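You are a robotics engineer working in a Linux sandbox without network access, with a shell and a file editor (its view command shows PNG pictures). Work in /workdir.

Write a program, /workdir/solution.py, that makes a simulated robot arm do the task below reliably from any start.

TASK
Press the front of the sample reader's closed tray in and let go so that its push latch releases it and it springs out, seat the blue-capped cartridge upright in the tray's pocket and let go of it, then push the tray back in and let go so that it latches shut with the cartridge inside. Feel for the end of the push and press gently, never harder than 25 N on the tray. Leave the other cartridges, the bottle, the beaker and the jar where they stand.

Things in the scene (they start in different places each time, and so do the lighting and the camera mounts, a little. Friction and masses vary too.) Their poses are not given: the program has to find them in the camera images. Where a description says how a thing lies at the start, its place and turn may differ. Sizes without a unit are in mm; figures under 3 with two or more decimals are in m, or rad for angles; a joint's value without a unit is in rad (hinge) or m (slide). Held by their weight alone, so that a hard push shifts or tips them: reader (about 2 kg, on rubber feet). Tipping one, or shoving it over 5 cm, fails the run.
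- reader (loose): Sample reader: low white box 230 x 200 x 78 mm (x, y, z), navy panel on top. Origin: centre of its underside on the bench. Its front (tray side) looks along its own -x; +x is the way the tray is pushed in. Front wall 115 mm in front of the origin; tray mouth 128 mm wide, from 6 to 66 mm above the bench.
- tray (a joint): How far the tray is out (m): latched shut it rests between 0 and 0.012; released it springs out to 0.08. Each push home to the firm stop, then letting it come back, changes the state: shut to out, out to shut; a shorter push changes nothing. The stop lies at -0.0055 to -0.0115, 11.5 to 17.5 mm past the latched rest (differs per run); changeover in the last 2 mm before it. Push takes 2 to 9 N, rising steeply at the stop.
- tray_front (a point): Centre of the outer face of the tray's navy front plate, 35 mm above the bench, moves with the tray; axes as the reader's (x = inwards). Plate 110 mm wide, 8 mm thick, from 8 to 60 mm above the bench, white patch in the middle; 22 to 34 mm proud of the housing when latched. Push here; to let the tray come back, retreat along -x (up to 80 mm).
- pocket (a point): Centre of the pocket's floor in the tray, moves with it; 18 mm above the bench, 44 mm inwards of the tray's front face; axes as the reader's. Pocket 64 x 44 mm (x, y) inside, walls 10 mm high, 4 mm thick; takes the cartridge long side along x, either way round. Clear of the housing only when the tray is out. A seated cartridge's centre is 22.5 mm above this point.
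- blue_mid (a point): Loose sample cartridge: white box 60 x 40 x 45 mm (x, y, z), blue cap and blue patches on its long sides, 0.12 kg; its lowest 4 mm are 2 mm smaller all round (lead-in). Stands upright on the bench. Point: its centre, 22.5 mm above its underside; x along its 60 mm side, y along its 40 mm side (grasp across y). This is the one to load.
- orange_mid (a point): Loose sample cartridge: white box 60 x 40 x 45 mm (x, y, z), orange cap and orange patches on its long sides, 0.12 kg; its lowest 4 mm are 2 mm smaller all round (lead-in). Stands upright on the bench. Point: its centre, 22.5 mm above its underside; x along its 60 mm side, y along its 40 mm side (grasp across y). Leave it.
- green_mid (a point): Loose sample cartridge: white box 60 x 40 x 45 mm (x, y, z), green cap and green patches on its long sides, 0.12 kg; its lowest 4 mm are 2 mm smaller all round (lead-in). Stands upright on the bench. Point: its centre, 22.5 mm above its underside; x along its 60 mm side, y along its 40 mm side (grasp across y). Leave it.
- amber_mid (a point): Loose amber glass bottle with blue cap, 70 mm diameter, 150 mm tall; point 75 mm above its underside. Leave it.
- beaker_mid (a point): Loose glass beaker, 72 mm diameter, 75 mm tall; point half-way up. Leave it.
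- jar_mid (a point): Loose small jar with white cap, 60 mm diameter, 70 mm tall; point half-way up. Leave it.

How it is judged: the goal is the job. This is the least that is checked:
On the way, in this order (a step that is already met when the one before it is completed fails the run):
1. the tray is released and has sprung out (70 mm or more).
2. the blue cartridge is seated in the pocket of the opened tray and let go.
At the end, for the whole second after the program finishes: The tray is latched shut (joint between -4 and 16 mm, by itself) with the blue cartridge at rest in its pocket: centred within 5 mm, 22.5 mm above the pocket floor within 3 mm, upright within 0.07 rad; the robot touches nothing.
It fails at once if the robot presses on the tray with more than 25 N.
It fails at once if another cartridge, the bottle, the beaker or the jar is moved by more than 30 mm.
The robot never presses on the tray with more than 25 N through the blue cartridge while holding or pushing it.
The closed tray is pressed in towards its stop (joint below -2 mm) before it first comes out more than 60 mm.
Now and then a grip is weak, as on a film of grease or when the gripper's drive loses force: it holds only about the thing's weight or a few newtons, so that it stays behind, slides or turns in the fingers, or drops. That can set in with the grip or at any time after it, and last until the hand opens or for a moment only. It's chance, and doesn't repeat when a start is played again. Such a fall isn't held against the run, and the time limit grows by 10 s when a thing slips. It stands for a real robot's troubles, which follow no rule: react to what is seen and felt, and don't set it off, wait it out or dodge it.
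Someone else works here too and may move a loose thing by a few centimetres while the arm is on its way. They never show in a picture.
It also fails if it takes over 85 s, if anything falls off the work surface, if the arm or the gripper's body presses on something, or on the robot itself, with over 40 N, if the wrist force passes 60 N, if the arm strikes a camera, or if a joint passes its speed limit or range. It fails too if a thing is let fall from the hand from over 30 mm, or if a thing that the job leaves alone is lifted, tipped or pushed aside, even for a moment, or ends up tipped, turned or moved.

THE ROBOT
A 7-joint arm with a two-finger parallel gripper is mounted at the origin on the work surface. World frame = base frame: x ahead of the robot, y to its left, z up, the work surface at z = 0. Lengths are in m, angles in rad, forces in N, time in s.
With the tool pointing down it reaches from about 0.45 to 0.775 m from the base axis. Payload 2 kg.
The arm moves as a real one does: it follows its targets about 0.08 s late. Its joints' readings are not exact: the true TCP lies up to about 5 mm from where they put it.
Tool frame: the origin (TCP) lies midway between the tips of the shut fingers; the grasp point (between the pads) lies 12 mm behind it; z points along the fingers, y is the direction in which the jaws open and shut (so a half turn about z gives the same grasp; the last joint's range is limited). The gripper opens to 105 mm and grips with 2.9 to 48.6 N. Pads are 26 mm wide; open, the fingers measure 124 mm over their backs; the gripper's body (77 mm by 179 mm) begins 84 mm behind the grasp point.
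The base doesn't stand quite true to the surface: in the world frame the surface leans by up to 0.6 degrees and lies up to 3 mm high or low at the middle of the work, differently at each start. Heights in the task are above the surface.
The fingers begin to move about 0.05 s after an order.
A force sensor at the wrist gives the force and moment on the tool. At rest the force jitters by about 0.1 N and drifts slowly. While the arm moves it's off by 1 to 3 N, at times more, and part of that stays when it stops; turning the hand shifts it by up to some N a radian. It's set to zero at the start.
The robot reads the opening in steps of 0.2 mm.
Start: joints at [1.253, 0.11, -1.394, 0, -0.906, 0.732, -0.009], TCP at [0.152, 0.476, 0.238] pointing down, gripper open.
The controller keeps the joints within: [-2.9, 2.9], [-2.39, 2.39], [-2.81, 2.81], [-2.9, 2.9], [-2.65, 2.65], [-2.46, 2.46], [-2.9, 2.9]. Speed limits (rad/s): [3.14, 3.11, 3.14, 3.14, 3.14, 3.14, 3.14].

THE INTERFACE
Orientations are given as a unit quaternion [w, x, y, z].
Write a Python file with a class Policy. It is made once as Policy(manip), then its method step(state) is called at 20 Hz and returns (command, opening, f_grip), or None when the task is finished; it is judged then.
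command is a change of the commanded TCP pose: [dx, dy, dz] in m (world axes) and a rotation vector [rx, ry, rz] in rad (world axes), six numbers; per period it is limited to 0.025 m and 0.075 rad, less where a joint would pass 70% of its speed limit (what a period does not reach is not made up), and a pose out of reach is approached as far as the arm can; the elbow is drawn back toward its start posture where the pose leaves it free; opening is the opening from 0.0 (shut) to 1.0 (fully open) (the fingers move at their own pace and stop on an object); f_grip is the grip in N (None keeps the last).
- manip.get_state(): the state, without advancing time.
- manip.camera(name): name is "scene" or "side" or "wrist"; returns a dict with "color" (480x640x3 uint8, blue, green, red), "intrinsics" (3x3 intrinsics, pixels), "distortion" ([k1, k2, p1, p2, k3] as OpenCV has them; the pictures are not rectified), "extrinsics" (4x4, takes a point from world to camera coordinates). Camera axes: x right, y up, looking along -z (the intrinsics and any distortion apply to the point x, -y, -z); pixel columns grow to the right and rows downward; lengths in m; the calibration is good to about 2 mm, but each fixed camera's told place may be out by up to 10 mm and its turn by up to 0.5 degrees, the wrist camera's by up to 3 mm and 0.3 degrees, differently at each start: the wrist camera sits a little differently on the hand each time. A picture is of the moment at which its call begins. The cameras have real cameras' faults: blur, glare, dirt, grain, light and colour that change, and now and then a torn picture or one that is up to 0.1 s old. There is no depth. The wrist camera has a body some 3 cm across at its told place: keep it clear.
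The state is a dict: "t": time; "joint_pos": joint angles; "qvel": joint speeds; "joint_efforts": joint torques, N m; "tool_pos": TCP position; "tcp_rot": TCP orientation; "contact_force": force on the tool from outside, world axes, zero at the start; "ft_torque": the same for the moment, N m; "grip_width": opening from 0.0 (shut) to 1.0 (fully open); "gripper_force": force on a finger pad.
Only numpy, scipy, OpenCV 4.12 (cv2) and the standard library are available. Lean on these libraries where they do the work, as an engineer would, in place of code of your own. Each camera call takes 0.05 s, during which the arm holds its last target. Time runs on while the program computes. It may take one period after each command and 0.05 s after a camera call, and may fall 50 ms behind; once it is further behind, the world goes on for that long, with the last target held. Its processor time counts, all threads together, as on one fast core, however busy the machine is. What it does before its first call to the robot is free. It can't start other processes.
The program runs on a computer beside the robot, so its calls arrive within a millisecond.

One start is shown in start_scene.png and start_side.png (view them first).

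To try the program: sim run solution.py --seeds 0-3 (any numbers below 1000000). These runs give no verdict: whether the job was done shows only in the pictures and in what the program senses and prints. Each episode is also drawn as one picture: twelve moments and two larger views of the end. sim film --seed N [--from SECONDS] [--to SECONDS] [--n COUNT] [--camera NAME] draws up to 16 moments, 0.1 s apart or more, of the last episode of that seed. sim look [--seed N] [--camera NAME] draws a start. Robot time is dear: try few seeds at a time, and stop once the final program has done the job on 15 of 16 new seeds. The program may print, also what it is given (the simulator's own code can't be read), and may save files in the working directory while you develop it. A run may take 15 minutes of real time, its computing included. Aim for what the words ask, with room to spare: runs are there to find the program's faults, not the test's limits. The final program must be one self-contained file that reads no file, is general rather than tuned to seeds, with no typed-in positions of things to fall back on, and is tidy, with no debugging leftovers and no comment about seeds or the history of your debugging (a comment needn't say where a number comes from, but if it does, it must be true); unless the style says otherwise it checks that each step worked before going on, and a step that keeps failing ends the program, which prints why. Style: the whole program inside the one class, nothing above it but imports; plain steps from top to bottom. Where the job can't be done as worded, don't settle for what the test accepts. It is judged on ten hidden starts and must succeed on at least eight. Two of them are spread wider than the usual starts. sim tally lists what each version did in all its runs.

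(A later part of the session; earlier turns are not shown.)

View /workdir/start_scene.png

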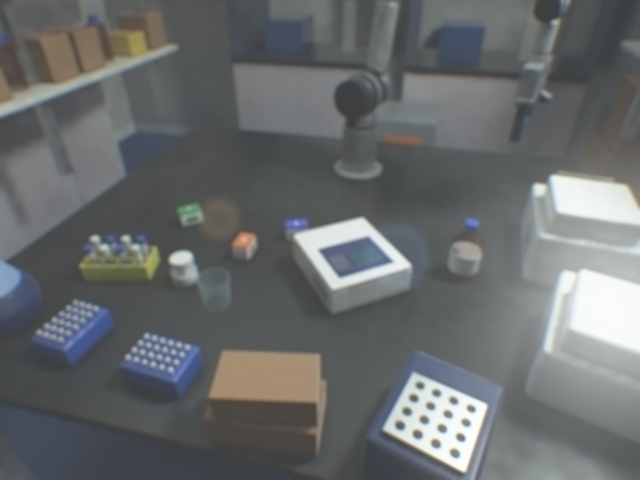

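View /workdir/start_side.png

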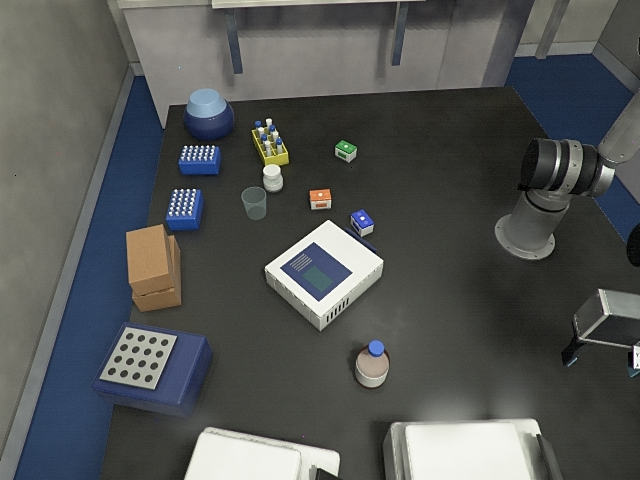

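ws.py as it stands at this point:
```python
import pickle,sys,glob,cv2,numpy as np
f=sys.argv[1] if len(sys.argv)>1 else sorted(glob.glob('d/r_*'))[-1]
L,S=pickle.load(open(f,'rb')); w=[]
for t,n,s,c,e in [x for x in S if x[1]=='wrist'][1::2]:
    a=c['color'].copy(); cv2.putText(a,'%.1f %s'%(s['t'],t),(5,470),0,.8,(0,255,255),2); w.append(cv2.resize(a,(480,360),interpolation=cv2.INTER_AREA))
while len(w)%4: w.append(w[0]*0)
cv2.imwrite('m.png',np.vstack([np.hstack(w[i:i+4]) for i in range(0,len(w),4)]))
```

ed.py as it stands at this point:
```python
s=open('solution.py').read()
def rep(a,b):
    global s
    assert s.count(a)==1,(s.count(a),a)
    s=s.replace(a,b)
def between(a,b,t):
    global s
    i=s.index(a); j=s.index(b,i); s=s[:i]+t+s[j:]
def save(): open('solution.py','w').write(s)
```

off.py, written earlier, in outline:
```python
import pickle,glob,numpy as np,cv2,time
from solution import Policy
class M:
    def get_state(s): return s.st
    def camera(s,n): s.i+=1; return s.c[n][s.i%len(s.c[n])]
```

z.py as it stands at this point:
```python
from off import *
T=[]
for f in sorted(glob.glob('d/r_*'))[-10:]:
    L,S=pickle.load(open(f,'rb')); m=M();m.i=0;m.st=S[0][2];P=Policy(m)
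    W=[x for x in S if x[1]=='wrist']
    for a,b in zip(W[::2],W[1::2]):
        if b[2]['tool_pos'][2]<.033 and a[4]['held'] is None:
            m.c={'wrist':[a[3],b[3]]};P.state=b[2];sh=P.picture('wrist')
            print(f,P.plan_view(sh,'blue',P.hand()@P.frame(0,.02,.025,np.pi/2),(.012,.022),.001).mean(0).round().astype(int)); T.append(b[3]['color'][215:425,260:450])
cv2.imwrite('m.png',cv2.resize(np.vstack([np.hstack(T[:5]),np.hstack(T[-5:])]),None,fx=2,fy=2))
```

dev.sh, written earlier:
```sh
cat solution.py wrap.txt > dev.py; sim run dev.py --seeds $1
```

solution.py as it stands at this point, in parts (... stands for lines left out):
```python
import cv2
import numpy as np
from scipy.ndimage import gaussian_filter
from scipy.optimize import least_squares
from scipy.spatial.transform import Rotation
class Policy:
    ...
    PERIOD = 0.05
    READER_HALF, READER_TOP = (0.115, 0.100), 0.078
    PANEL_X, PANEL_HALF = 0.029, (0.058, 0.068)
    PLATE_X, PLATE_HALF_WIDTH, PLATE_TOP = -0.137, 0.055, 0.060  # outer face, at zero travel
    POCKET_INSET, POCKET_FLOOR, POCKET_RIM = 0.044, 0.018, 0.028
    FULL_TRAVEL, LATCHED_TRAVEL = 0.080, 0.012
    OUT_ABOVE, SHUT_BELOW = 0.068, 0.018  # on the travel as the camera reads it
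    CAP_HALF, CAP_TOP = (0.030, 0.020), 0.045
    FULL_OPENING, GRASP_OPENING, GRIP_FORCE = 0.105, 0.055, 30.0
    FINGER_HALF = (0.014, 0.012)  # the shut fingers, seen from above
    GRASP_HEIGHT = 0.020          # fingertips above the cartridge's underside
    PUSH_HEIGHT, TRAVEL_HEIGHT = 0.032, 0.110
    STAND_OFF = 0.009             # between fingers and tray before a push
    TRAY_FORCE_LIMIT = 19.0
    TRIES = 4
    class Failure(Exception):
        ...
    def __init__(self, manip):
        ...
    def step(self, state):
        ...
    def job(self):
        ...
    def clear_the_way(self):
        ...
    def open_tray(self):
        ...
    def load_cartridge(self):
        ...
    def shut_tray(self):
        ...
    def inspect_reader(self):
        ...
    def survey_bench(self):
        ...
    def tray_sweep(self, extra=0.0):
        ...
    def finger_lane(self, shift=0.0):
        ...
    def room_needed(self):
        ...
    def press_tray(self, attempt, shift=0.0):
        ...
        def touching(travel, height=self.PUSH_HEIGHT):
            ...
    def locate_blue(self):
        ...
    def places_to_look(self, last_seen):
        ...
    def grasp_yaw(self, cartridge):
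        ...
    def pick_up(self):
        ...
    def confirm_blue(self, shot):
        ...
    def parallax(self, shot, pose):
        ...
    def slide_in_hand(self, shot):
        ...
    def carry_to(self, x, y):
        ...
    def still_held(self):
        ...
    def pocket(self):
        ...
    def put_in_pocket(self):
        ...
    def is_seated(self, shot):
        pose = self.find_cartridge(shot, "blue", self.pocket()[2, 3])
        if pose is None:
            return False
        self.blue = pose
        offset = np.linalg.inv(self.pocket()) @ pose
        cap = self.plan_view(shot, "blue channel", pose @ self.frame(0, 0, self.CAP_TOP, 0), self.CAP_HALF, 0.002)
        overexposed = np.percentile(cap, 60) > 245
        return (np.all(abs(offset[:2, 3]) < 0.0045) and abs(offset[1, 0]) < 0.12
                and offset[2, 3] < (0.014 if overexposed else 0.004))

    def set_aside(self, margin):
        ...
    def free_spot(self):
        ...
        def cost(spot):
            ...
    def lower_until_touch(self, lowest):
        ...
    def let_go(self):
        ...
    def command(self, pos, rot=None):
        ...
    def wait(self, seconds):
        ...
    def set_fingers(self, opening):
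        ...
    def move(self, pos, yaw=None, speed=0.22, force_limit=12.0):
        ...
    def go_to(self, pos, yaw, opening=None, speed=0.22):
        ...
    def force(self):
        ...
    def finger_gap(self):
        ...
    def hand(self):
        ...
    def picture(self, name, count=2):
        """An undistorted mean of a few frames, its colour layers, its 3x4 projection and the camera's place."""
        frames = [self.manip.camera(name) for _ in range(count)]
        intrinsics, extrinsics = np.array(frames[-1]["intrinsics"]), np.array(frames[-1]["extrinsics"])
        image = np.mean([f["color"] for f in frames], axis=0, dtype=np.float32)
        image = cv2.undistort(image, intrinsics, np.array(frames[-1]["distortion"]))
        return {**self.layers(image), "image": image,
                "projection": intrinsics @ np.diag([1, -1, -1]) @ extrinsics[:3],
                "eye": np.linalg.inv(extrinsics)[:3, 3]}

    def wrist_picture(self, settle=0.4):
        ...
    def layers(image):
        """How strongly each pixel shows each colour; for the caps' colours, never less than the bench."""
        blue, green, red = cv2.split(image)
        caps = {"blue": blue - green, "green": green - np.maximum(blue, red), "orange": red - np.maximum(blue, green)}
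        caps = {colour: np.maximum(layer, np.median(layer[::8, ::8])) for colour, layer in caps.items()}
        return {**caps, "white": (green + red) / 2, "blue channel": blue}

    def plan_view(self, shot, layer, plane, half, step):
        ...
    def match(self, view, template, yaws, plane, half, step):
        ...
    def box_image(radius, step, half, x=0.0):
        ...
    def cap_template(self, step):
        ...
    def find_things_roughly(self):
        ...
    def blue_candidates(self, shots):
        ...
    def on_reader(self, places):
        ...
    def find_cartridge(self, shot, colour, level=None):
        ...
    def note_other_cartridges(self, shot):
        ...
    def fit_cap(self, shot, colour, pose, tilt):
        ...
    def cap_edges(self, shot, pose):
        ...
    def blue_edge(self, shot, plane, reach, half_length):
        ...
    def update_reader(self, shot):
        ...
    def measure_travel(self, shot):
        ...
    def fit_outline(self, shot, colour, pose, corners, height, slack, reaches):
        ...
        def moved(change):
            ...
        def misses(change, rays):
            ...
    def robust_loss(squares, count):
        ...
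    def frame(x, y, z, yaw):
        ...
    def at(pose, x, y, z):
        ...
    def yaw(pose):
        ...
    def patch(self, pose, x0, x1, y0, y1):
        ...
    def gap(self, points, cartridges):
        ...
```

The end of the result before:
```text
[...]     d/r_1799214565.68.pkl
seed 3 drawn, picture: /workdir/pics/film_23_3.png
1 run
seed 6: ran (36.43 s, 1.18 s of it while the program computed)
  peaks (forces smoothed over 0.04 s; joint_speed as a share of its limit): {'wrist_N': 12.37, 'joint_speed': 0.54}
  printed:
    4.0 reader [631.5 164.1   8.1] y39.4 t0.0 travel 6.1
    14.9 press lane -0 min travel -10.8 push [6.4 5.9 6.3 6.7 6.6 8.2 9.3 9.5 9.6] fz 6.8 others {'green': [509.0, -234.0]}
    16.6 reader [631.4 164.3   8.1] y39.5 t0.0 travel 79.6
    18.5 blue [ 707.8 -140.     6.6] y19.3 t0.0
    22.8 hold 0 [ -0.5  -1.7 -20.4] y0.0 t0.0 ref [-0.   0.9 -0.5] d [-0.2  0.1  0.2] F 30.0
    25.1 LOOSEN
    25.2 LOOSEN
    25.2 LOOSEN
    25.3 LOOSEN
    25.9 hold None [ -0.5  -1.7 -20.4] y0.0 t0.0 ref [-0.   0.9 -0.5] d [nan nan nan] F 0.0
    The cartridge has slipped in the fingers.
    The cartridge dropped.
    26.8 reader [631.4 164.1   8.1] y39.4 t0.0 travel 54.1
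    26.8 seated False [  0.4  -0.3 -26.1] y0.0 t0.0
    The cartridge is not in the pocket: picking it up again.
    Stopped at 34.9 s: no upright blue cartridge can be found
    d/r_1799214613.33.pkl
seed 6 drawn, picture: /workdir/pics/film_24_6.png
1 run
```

```bash
cd /workdir; python3 ws.py d/r_1799214565.68.pkl; cp m.png m0.png; python3 ws.py d/r_1799214613.33.pkl; cp m.png m1.png; python3 ws.py d/r_1799214516.01.pkl; sim film --seed 3 --from 23.4 --to 25 --n 12 --camera side
```

View /workdir/m0.png

View /workdir/m1.png

View /workdir/m.png

```text
picture: /workdir/pics/part_0_3.png
```

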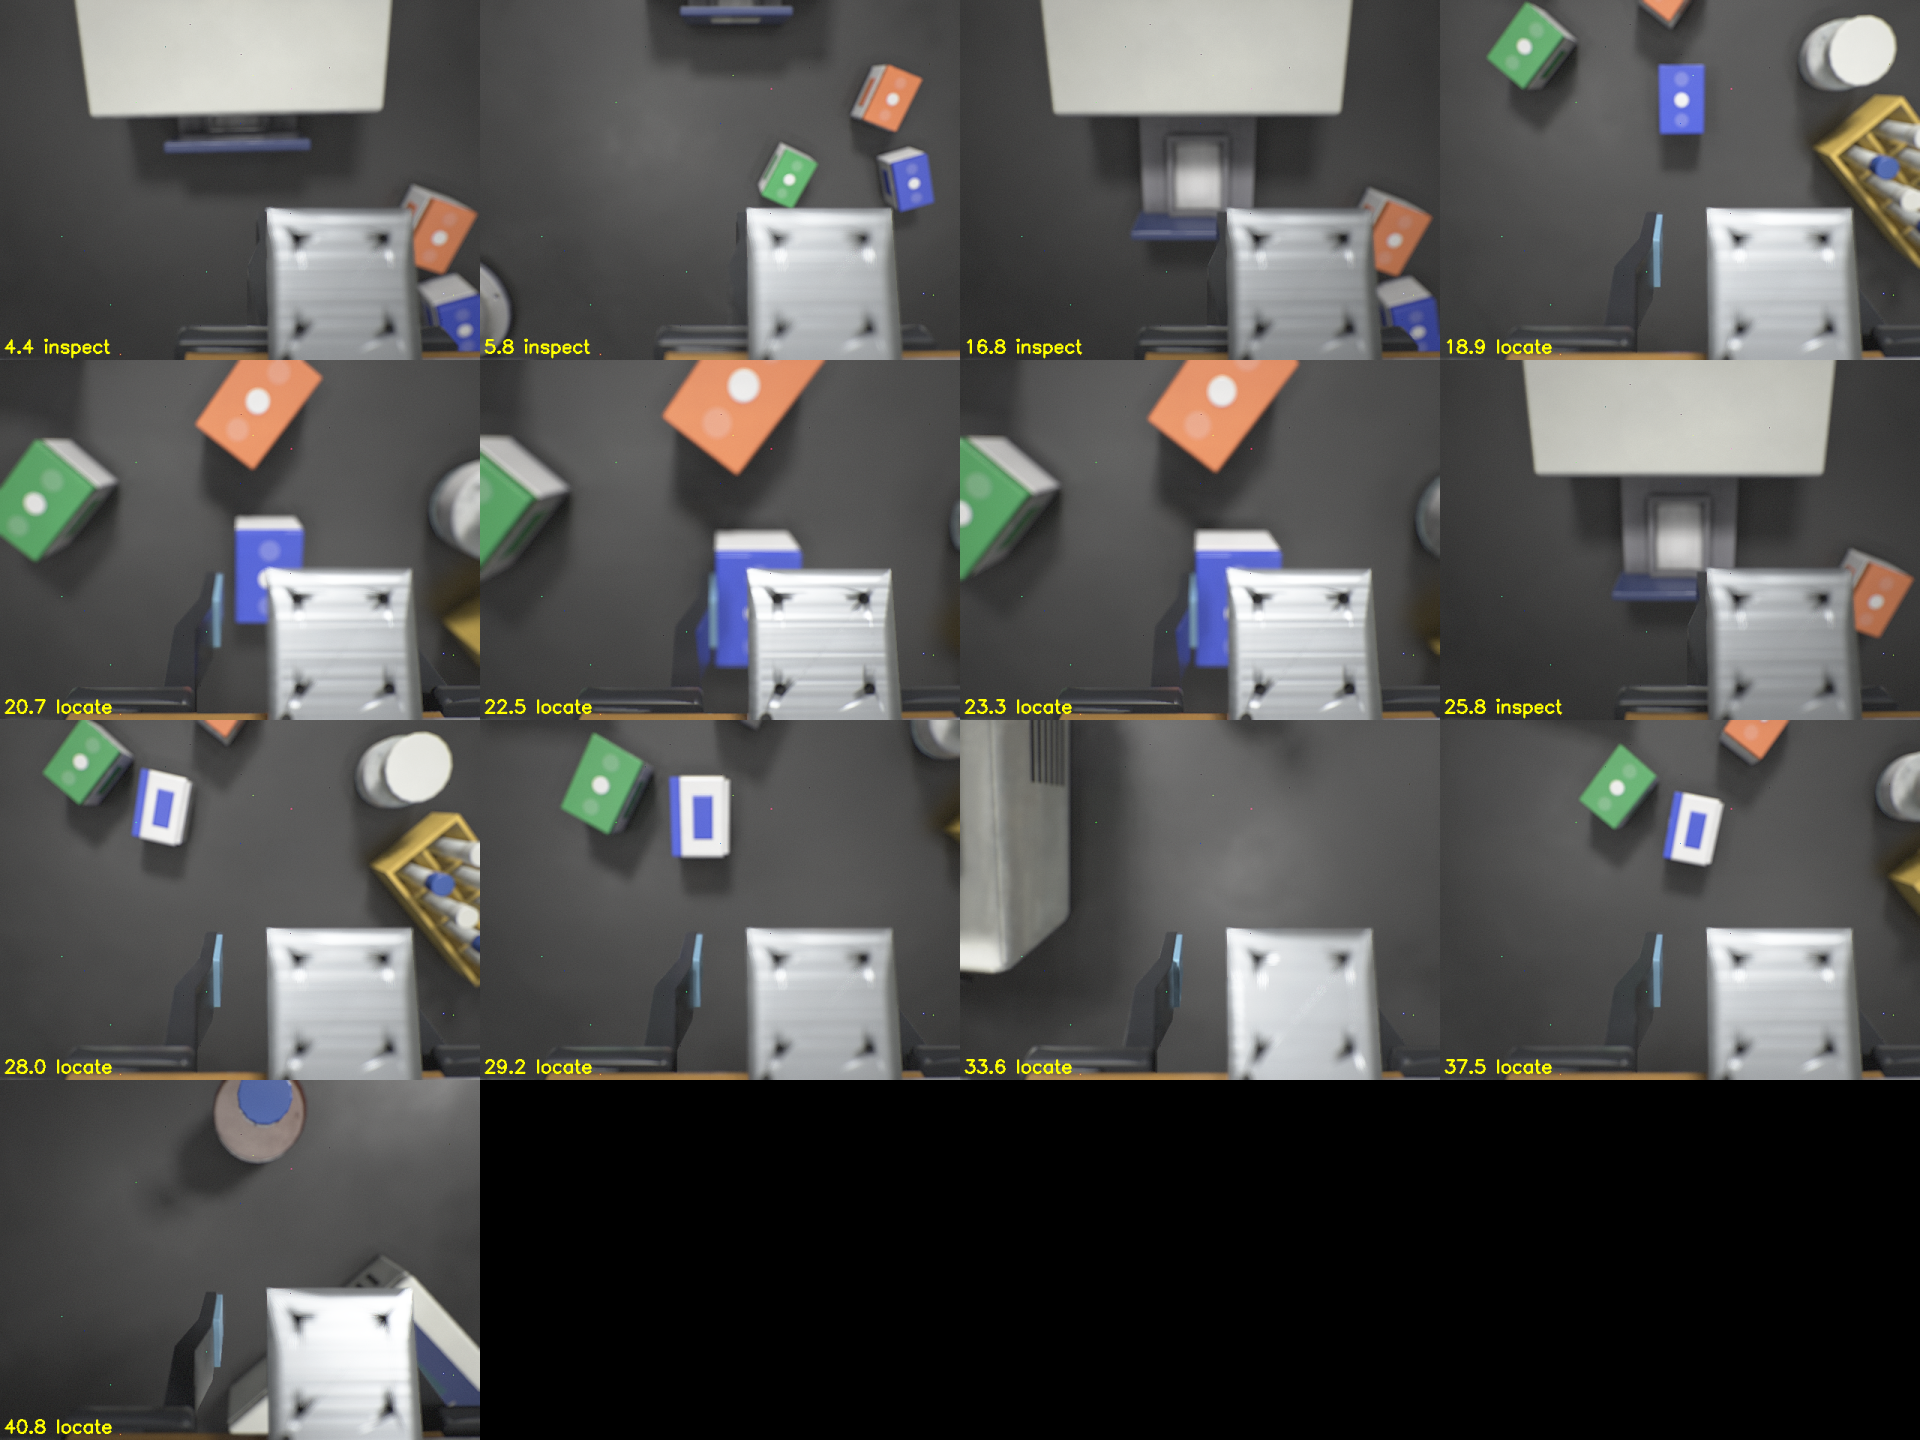

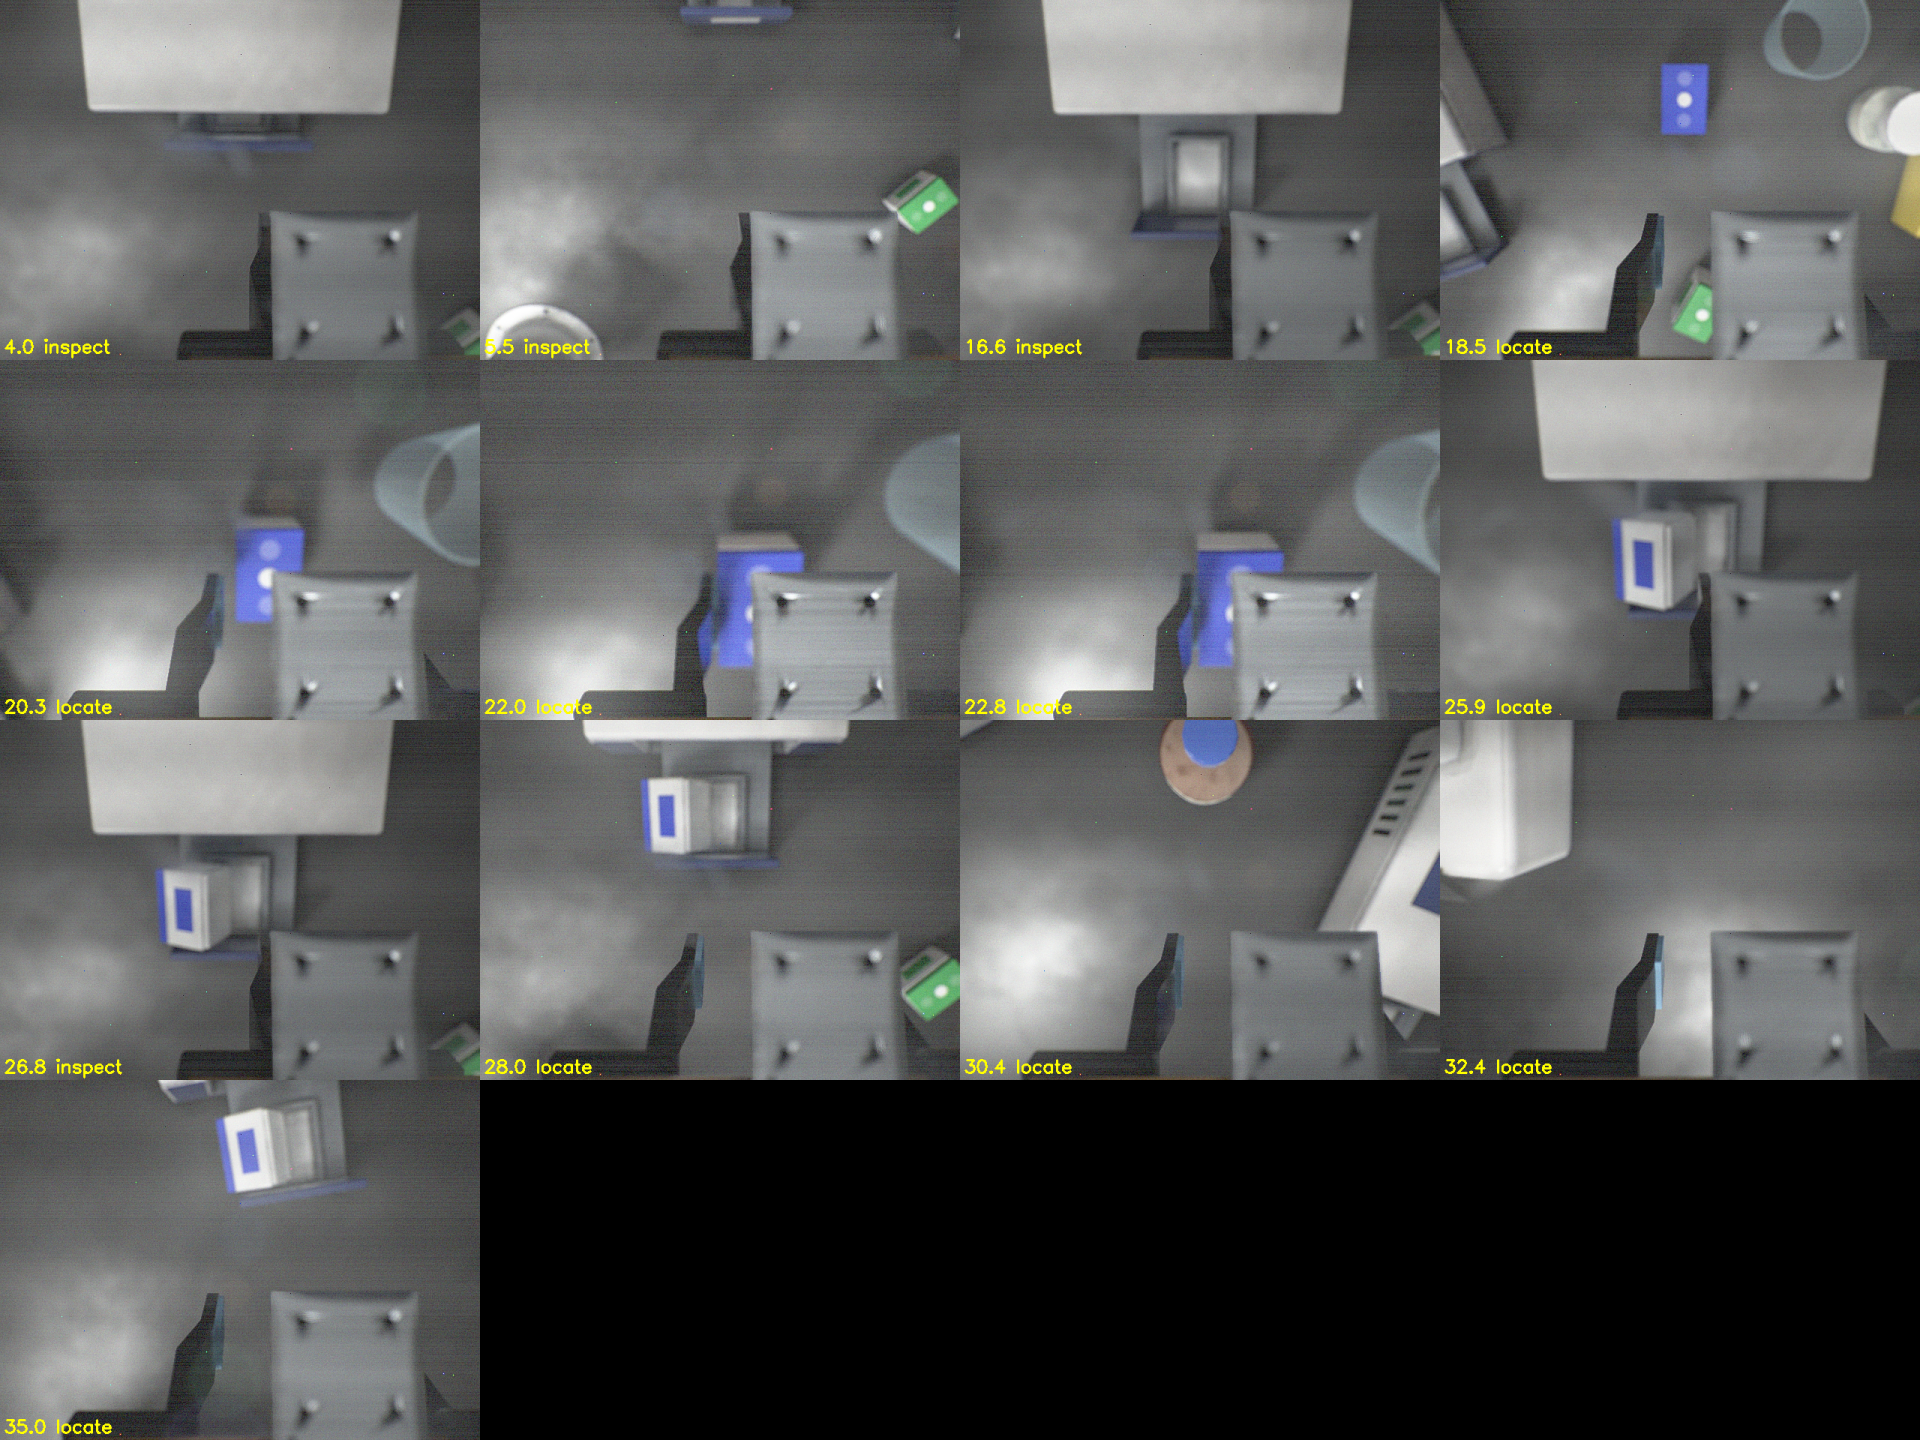

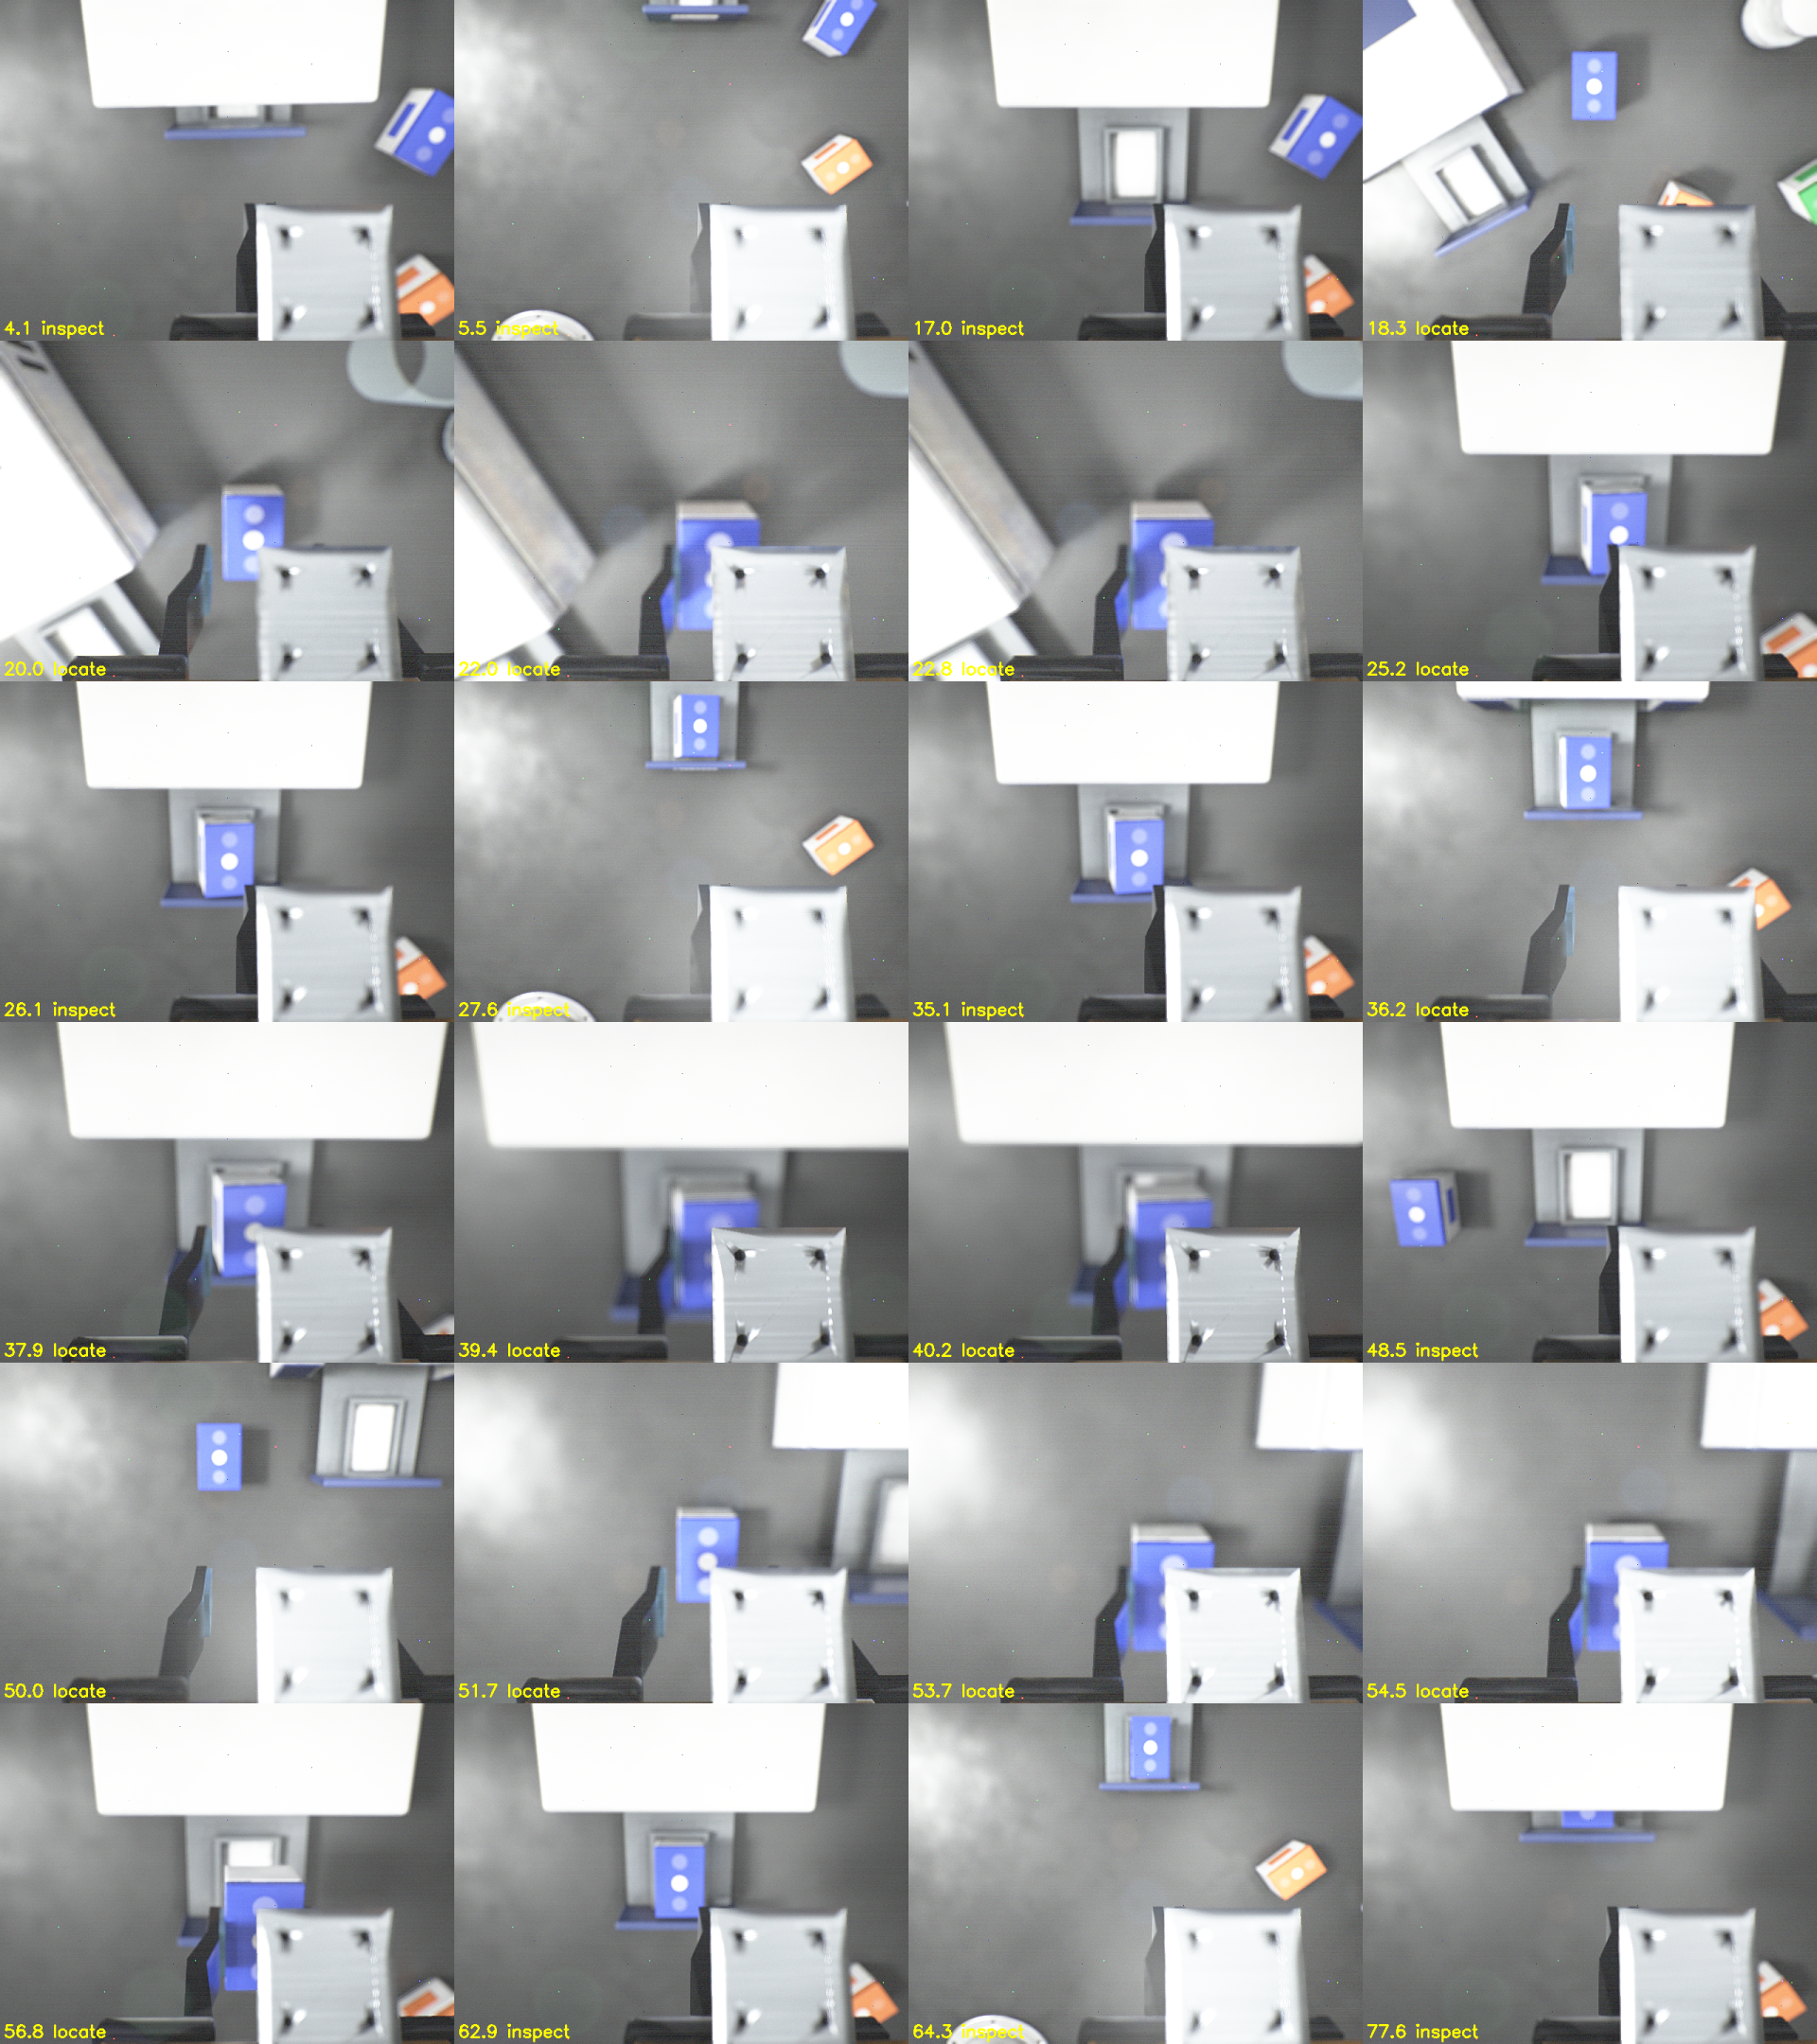

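```bash
cd /workdir; python3 - <<'E'
from ed import *
rep("abs(offset[:2, 3]) < 0.0045","abs(offset[:2, 3]) < 0.0035")
rep('''        caps = {"blue": blue - green, "green": green - np.maximum(blue, red), "orange": red - np.maximum(blue, green)}
''','''        caps = {"blue": blue - green, "green": green - np.maximum(blue, red),
                "orange": np.minimum(red - blue, 3 * (red - green))}
''')
save()
E
cat > z.py <<'E'
from off import *
T=[]
for f in sorted(glob.glob('d/r_*')):
    L,S=pickle.load(open(f,'rb')); m=M();m.i=0;m.st=S[0][2];P=Policy(m)
    W=[x for x in S if x[1]=='wrist']
    for a,b in zip(W[::2],W[1::2]):
        P.reader=b[4]['reader']; z=b[2]['tool_pos'][2]
        if z>.23:
            m.c={'wrist':[a[3],b[3]]};P.state=b[2];sh=P.picture('wrist'); im=sh['image'].astype(np.uint8)
            for c,col in(('blue',(255,255,0)),('green',(0,255,255)),('orange',(0,0,255))):
                q=P.find_cartridge(sh,c)
                if q is not None:
                    X=P.at(q,np.array([1,1,-1,-1])*.03,np.array([1,-1,-1,1])*.02,.045)@sh['projection'][:,:3].T+sh['projection'][:,3]
                    cv2.polylines(im,[np.int32(X[:,:2]/X[:,2:])],True,col,2)
            T.append(cv2.resize(im[:340],(400,212),interpolation=cv2.INTER_AREA))
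while len(T)%5: T.append(T[0]*0)
cv2.imwrite('m.png',np.vstack([np.hstack(T[i:i+5]) for i in range(0,len(T),5)]))
E
python3 z.py; sh dev.sh 100-107 > o.txt; grep -v "reader \[\|drawn" o.txt | cut -c1-190
```

View /workdir/m.png

```text
seed 100: ran (57.23 s, 0.88 s of it while the program computed)
  peaks (forces smoothed over 0.04 s; joint_speed as a share of its limit): {'wrist_N': 13.15, 'joint_speed': 0.23}
  printed:
    14.6 press lane -0 min travel -10.5 push [ 6.9  6.8  6.9  6.8  6.8  7.5  9.1 10.4 10.2] fz 7.3 others {}
    18.9 blue [ 526.8 -227.6    4.1] y41.8 t0.0
    23.3 hold 0.013142774060115098 [ -0.1  -0.2 -20.4] y0.0 t0.0 ref [-0.   0.3 -0.5] d [-0.2  3.8  9.1] F 3.5
    The cartridge slipped on lifting: gripping it again.
    25.1 touch above lowest 0.8 maxF [0.8 0.9 1.1]
    27.6 blue [ 526.8 -227.6    3.9] y41.7 t0.0
    32.0 hold 0 [ -0.1  -0.2 -20.4] y0.0 t0.0 ref [-0.   0.3 -0.8] d [-0.2  0.1  0.1] F 30.0
    35.7 hold 0 [ -0.1  -0.2 -20.4] y0.0 t0.0 ref [-0.   0.3 -0.8] d [-0.6  1.   0.3] F 30.0
    39.6 touch above lowest 5.8 maxF [1.4 0.7 8.3]
    41.8 seated True [-0.3 -0.6  0.6] y0.1 t0.0
    54.1 press lane -0 min travel -10.6 push [ 7.1  7.   7.1  7.1  8.6 10.1 10.6 10.5  7.3] fz 7.6 others {'green': [534.0, -361.0], 'orange': [504.0, -146.0]}
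    Done at 55.8 s: the tray is latched with the blue cartridge in it.
    d/r_1799214724.04.pkl
seed 101: ran (58.24 s, 1.04 s of it while the program computed)
  peaks (forces smoothed over 0.04 s; joint_speed as a share of its limit): {'wrist_N': 12.48, 'joint_speed': 0.31}
  printed:
    16.1 press lane -10 min travel -14.8 push [ 7.2  7.4  7.6  8.3  9.6 10.3 10.3 10.2  9.1] fz 5.4 others {'green': [483.0, -195.0], 'orange': [647.0, -223.0]}
    20.2 blue [ 615.  -335.3    3.9] y-37.7 t0.0
    24.6 hold 0.005124519857368124 [  0.1  -0.7 -20.4] y0.0 t0.0 ref [ 0.   1.3 -0.3] d [-0.3  2.2  3.5] F 30.0
    The cartridge slipped on lifting: gripping it again.
    25.9 touch above lowest 6.9 maxF [2.2 1.  7.9]
    28.4 blue [ 614.3 -335.3    3.2] y-37.4 t0.0
    32.7 hold 0 [  0.1  -0.8 -20.3] y0.0 t0.0 ref [ 0.   1.2 -0.7] d [-0.2  0.1  0.3] F 30.0
    35.8 hold 0 [  0.1  -0.8 -20.3] y0.0 t0.0 ref [ 0.   1.2 -0.7] d [-0.3 -0.1  0.8] F 30.0
    39.9 touch above lowest 3.6 maxF [1.2 2.3 7.1]
    42.1 seated True [ 1.3  0.  -0.9] y0.2 t0.0
    55.1 press lane -10 min travel -14.8 push [ 6.2  6.9  7.4  7.4  7.2  7.9 10.  11.  11.1] fz 5.9 others {'green': [483.0, -195.0], 'orange': [647.0, -223.0]}
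    Done at 56.8 s: the tray is latched with the blue cartridge in it.
    d/r_1799214723.35.pkl
seed 102: ran (46.06 s, 0.76 s of it while the program computed)
  peaks (forces smoothed over 0.04 s; joint_speed as a share of its limit): {'wrist_N': 13.01, 'joint_speed': 0.41}; upsets: ['blue was moved 26 mm at 3.4 s']
  printed:
    14.6 press lane -0 min travel -10.2 push [ 6.5  7.1  6.9  7.1  8.7  9.2  9.8  9.8 10. ] fz 7.0 others {'green': [436.0, -190.0]}
    17.9 blue [ 533.5 -196.    -2.8] y72.7 t0.0
    22.3 hold 0 [ -0.6  -0.2 -20.4] y0.0 t0.0 ref [-0.   0.6 -1. ] d [-0.2  0.1  0.1] F 30.0
    24.5 hold 0 [ -0.6  -0.2 -20.4] y0.0 t0.0 ref [-0.   0.6 -1. ] d [-0.7  0.5  0.4] F 30.0
    28.6 touch above lowest 4.4 maxF [ 1.8  0.3 10.1]
    30.7 seated True [-0.3 -0.6 -1.5] y0.3 t0.0
    42.9 press lane -0 min travel -10.0 push [ 7.1  7.1  7.   7.3  8.7 11.1 11.3 11.2 11.2] fz 6.4 others {'green': [436.0, -190.0]}
    Done at 44.7 s: the tray is latched with the blue cartridge in it.
    d/r_1799214712.91.pkl
seed 103: ran (50.03 s, 0.93 s of it while the program computed)
  peaks (forces smoothed over 0.04 s; joint_speed as a share of its limit): {'wrist_N': 12.81, 'joint_speed': 0.25}; upsets: ['blue was moved 18 mm at 17.9 s']
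  printed:
    15.2 press lane -0 min travel -13.4 push [ 6.2  6.7  6.8  6.6  9.1  9.9 10.  10.   7. ] fz 5.5 others {'orange': [628.0, -185.0]}
    20.5 blue [ 514.1 -286.7    2. ] y-47.3 t0.0
    24.7 hold 0 [ -0.2  -1.8 -20.4] y0.0 t0.0 ref [-0.   2.   1.3] d [-0.1  0.1  0.2] F 30.0
    28.2 hold 0 [ -0.2  -1.8 -20.4] y0.0 t0.0 ref [-0.   2.   1.3] d [-0.3  0.3  0.5] F 30.0
    32.1 touch above lowest 6.6 maxF [1.6 0.5 8.4]
    34.2 seated True [1.4 0.3 0.2] y0.1 t0.0
    46.9 press lane -0 min travel -13.4 push [ 7.2  7.1  6.8  7.2  7.1  9.  10.8 11.  11.1] fz 5.7 others {'orange': [624.0, -183.0], 'green': [489.0, -389.0]}
    Done at 48.7 s: the tray is latched with the blue cartridge in it.
    d/r_1799214715.30.pkl
seed 104: ran (49.98 s, 0.78 s of it while the program computed)
  peaks (forces smoothed over 0.04 s; joint_speed as a share of its limit): {'wrist_N': 12.79, 'joint_speed': 0.31}
  printed:
    15.3 press lane -0 min travel -14.3 push [ 6.6  6.3  6.5  6.7  6.6  7.3  9.3 10.1 10. ] fz 6.6 others {'green': [483.0, -185.0]}
    19.7 blue [ 567.6 -228.3    1.6] y96.8 t0.0
    24.1 hold 0 [  0.3   0.1 -20.4] y0.0 t0.0 ref [-0.   1.  -0.8] d [-0.1  0.1  0.2] F 30.0
    27.8 hold 0 [  0.3   0.1 -20.4] y0.0 t0.0 ref [-0.   1.  -0.8] d [-0.4 -0.1  0.5] F 30.0
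    31.8 touch above lowest 4.4 maxF [1.4 0.9 7.8]
    34.0 seated True [ 0.2 -0.3 -0.4] y0.7 t0.0
    46.8 press lane -0 min travel -14.4 push [ 7.1  6.7  7.1  7.2  8.6 10.1 10.5 10.4  8.7] fz 6.9 others {'green': [483.0, -185.0]}
    Done at 48.6 s: the tray is latched with the blue cartridge in it.
    d/r_1799214769.89.pkl
seed 105: ran (50.45 s, 0.75 s of it while the program computed)
  peaks (forces smoothed over 0.04 s; joint_speed as a share of its limit): {'wrist_N': 12.69, 'joint_speed': 0.34}; upsets: ['blue was moved 29 mm at 18.6 s']
  printed:
    15.6 press lane -0 min travel -10.0 push [ 7.   7.2  7.3  8.7  9.9 10.1 10.3  9.4  5.6] fz 6.8 others {}
    21.2 blue [ 498.  -321.4    7.5] y83.8 t0.0
    25.4 hold 0 [ -0.4  -3.1 -20.4] y0.0 t0.0 ref [ 0.   0.7 -0.9] d [-0.3  0.1  0.2] F 20.2
    29.1 hold 0 [ -0.4  -3.1 -20.4] y0.0 t0.0 ref [ 0.   0.7 -0.9] d [-0.5  0.4  0.4] F 20.2
    33.0 touch above lowest 5.7 maxF [0.4 0.6 3.2]
    35.2 seated True [ 0.3 -0.1  1.1] y0.3 t0.0
    47.3 press lane -0 min travel -10.1 push [ 7.5  7.4  7.3  7.4  7.4  8.8 10.8 11.2 11. ] fz 6.2 others {}
    Done at 49.1 s: the tray is latched with the blue cartridge in it.
    d/r_1799214772.45.pkl
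seed 106: ran (46.33 s, 0.68 s of it while the program computed)
  peaks (forces smoothed over 0.04 s; joint_speed as a share of its limit): {'wrist_N': 12.95, 'joint_speed': 0.42}
  printed:
    14.6 press lane -0 min travel -8.0 push [6.7 6.9 7.2 6.8 7.  8.7 9.7 9.8 9.9] fz 6.8 others {}
    18.1 blue [ 555.8 -139.8    2.8] y82.7 t0.0
    22.4 hold 0 [ -0.4  -0.9 -20.4] y0.0 t0.0 ref [ 0.   0.4 -1. ] d [-0.2  0.1  0.1] F 29.9
    24.9 hold 0 [ -0.4  -0.9 -20.4] y0.0 t0.0 ref [ 0.   0.4 -1. ] d [-0.2  0.3  0.6] F 29.9
    29.0 touch above lowest 4.5 maxF [1.7 1.5 9.1]
    31.2 seated True [-0.2  0.4 -0.4] y0.4 t0.0
    43.2 press lane -0 min travel -8.1 push [ 6.8  6.9  6.8  6.7  8.5 10.4 10.7 10.7 10.2] fz 6.7 others {'green': [488.0, -221.0]}
    Done at 45.0 s: the tray is latched with the blue cartridge in it.
    d/r_1799214776.16.pkl
seed 107: ran (74.28 s, 0.92 s of it while the program computed)
  peaks (forces smoothed over 0.04 s; joint_speed as a share of its limit): {'wrist_N': 14.08, 'joint_speed': 0.31}
  printed:
    15.3 press lane -0 min travel -11.0 push [6.3 6.8 6.8 6.8 8.1 9.6 9.7 9.7 9.9] fz 6.4 others {'orange': [649.0, -175.0]}
    19.4 blue [ 447.9 -293.2    8.3] y75.0 t0.0
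    23.7 hold 0 [ -0.1  -1.  -20.4] y0.0 t0.0 ref [0.  1.2 2.1] d [-0.2  0.1  0. ] F 30.0
    26.8 hold 0 [ -0.1  -1.  -20.4] y0.0 t0.0 ref [0.  1.2 2.1] d [-0.5  0.2  0.3] F 30.0
    30.2 touch above lowest 10.4 maxF [1.3 0.4 7.1]
    The cartridge stands on the pocket's rim.
    32.0 touch above lowest 16.1 maxF [2.4 0.8 9.8]
    The cartridge stands on the pocket's rim.
    33.1 touch above lowest 16.2 maxF [1.6 1.  8.4]
    The cartridge stands on the pocket's rim.
    34.2 touch above lowest 16.1 maxF [0.3 1.1 9.5]
    The cartridge stands on the pocket's rim.
    35.9 touch above lowest 16.1 maxF [ 5.1  1.9 14.6]
    The cartridge stands on the pocket's rim.
    41.8 touch above lowest 15.4 maxF [ 2.1  1.5 13.7]
    44.7 seated False [-18.  149.3 -19.1] y0.7 t0.0
    The cartridge is not in the pocket: picking it up again.
    46.2 blue [455.5  50.1   4.4] y50.2 t0.0
    50.5 hold 0 [ -0.4  -1.6 -20.4] y0.0 t0.0 ref [-0.   1.3  0.9] d [-0.1  0.2  0.3] F 30.0
    52.8 hold 0 [ -0.4  -1.6 -20.4] y0.0 t0.0 ref [-0.   1.3  0.9] d [-0.1  0.2  0.7] F 30.0
    56.6 touch above lowest 7.7 maxF [1.6 0.4 8.1]
    58.7 seated True [-0.1  0.4 -0.4] y0.4 t0.0
    71.1 press lane -0 min travel -11.3 push [ 7.5  7.5  7.1  7.3  7.2  9.  11.1 11.  11.1] fz 5.8 others {'orange': [649.0, -176.0], 'green': [486.0, -372.0]}
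    Done at 72.9 s: the tray is latched with the blue cartridge in it.
    d/r_1799214801.79.pkl
8 run
```

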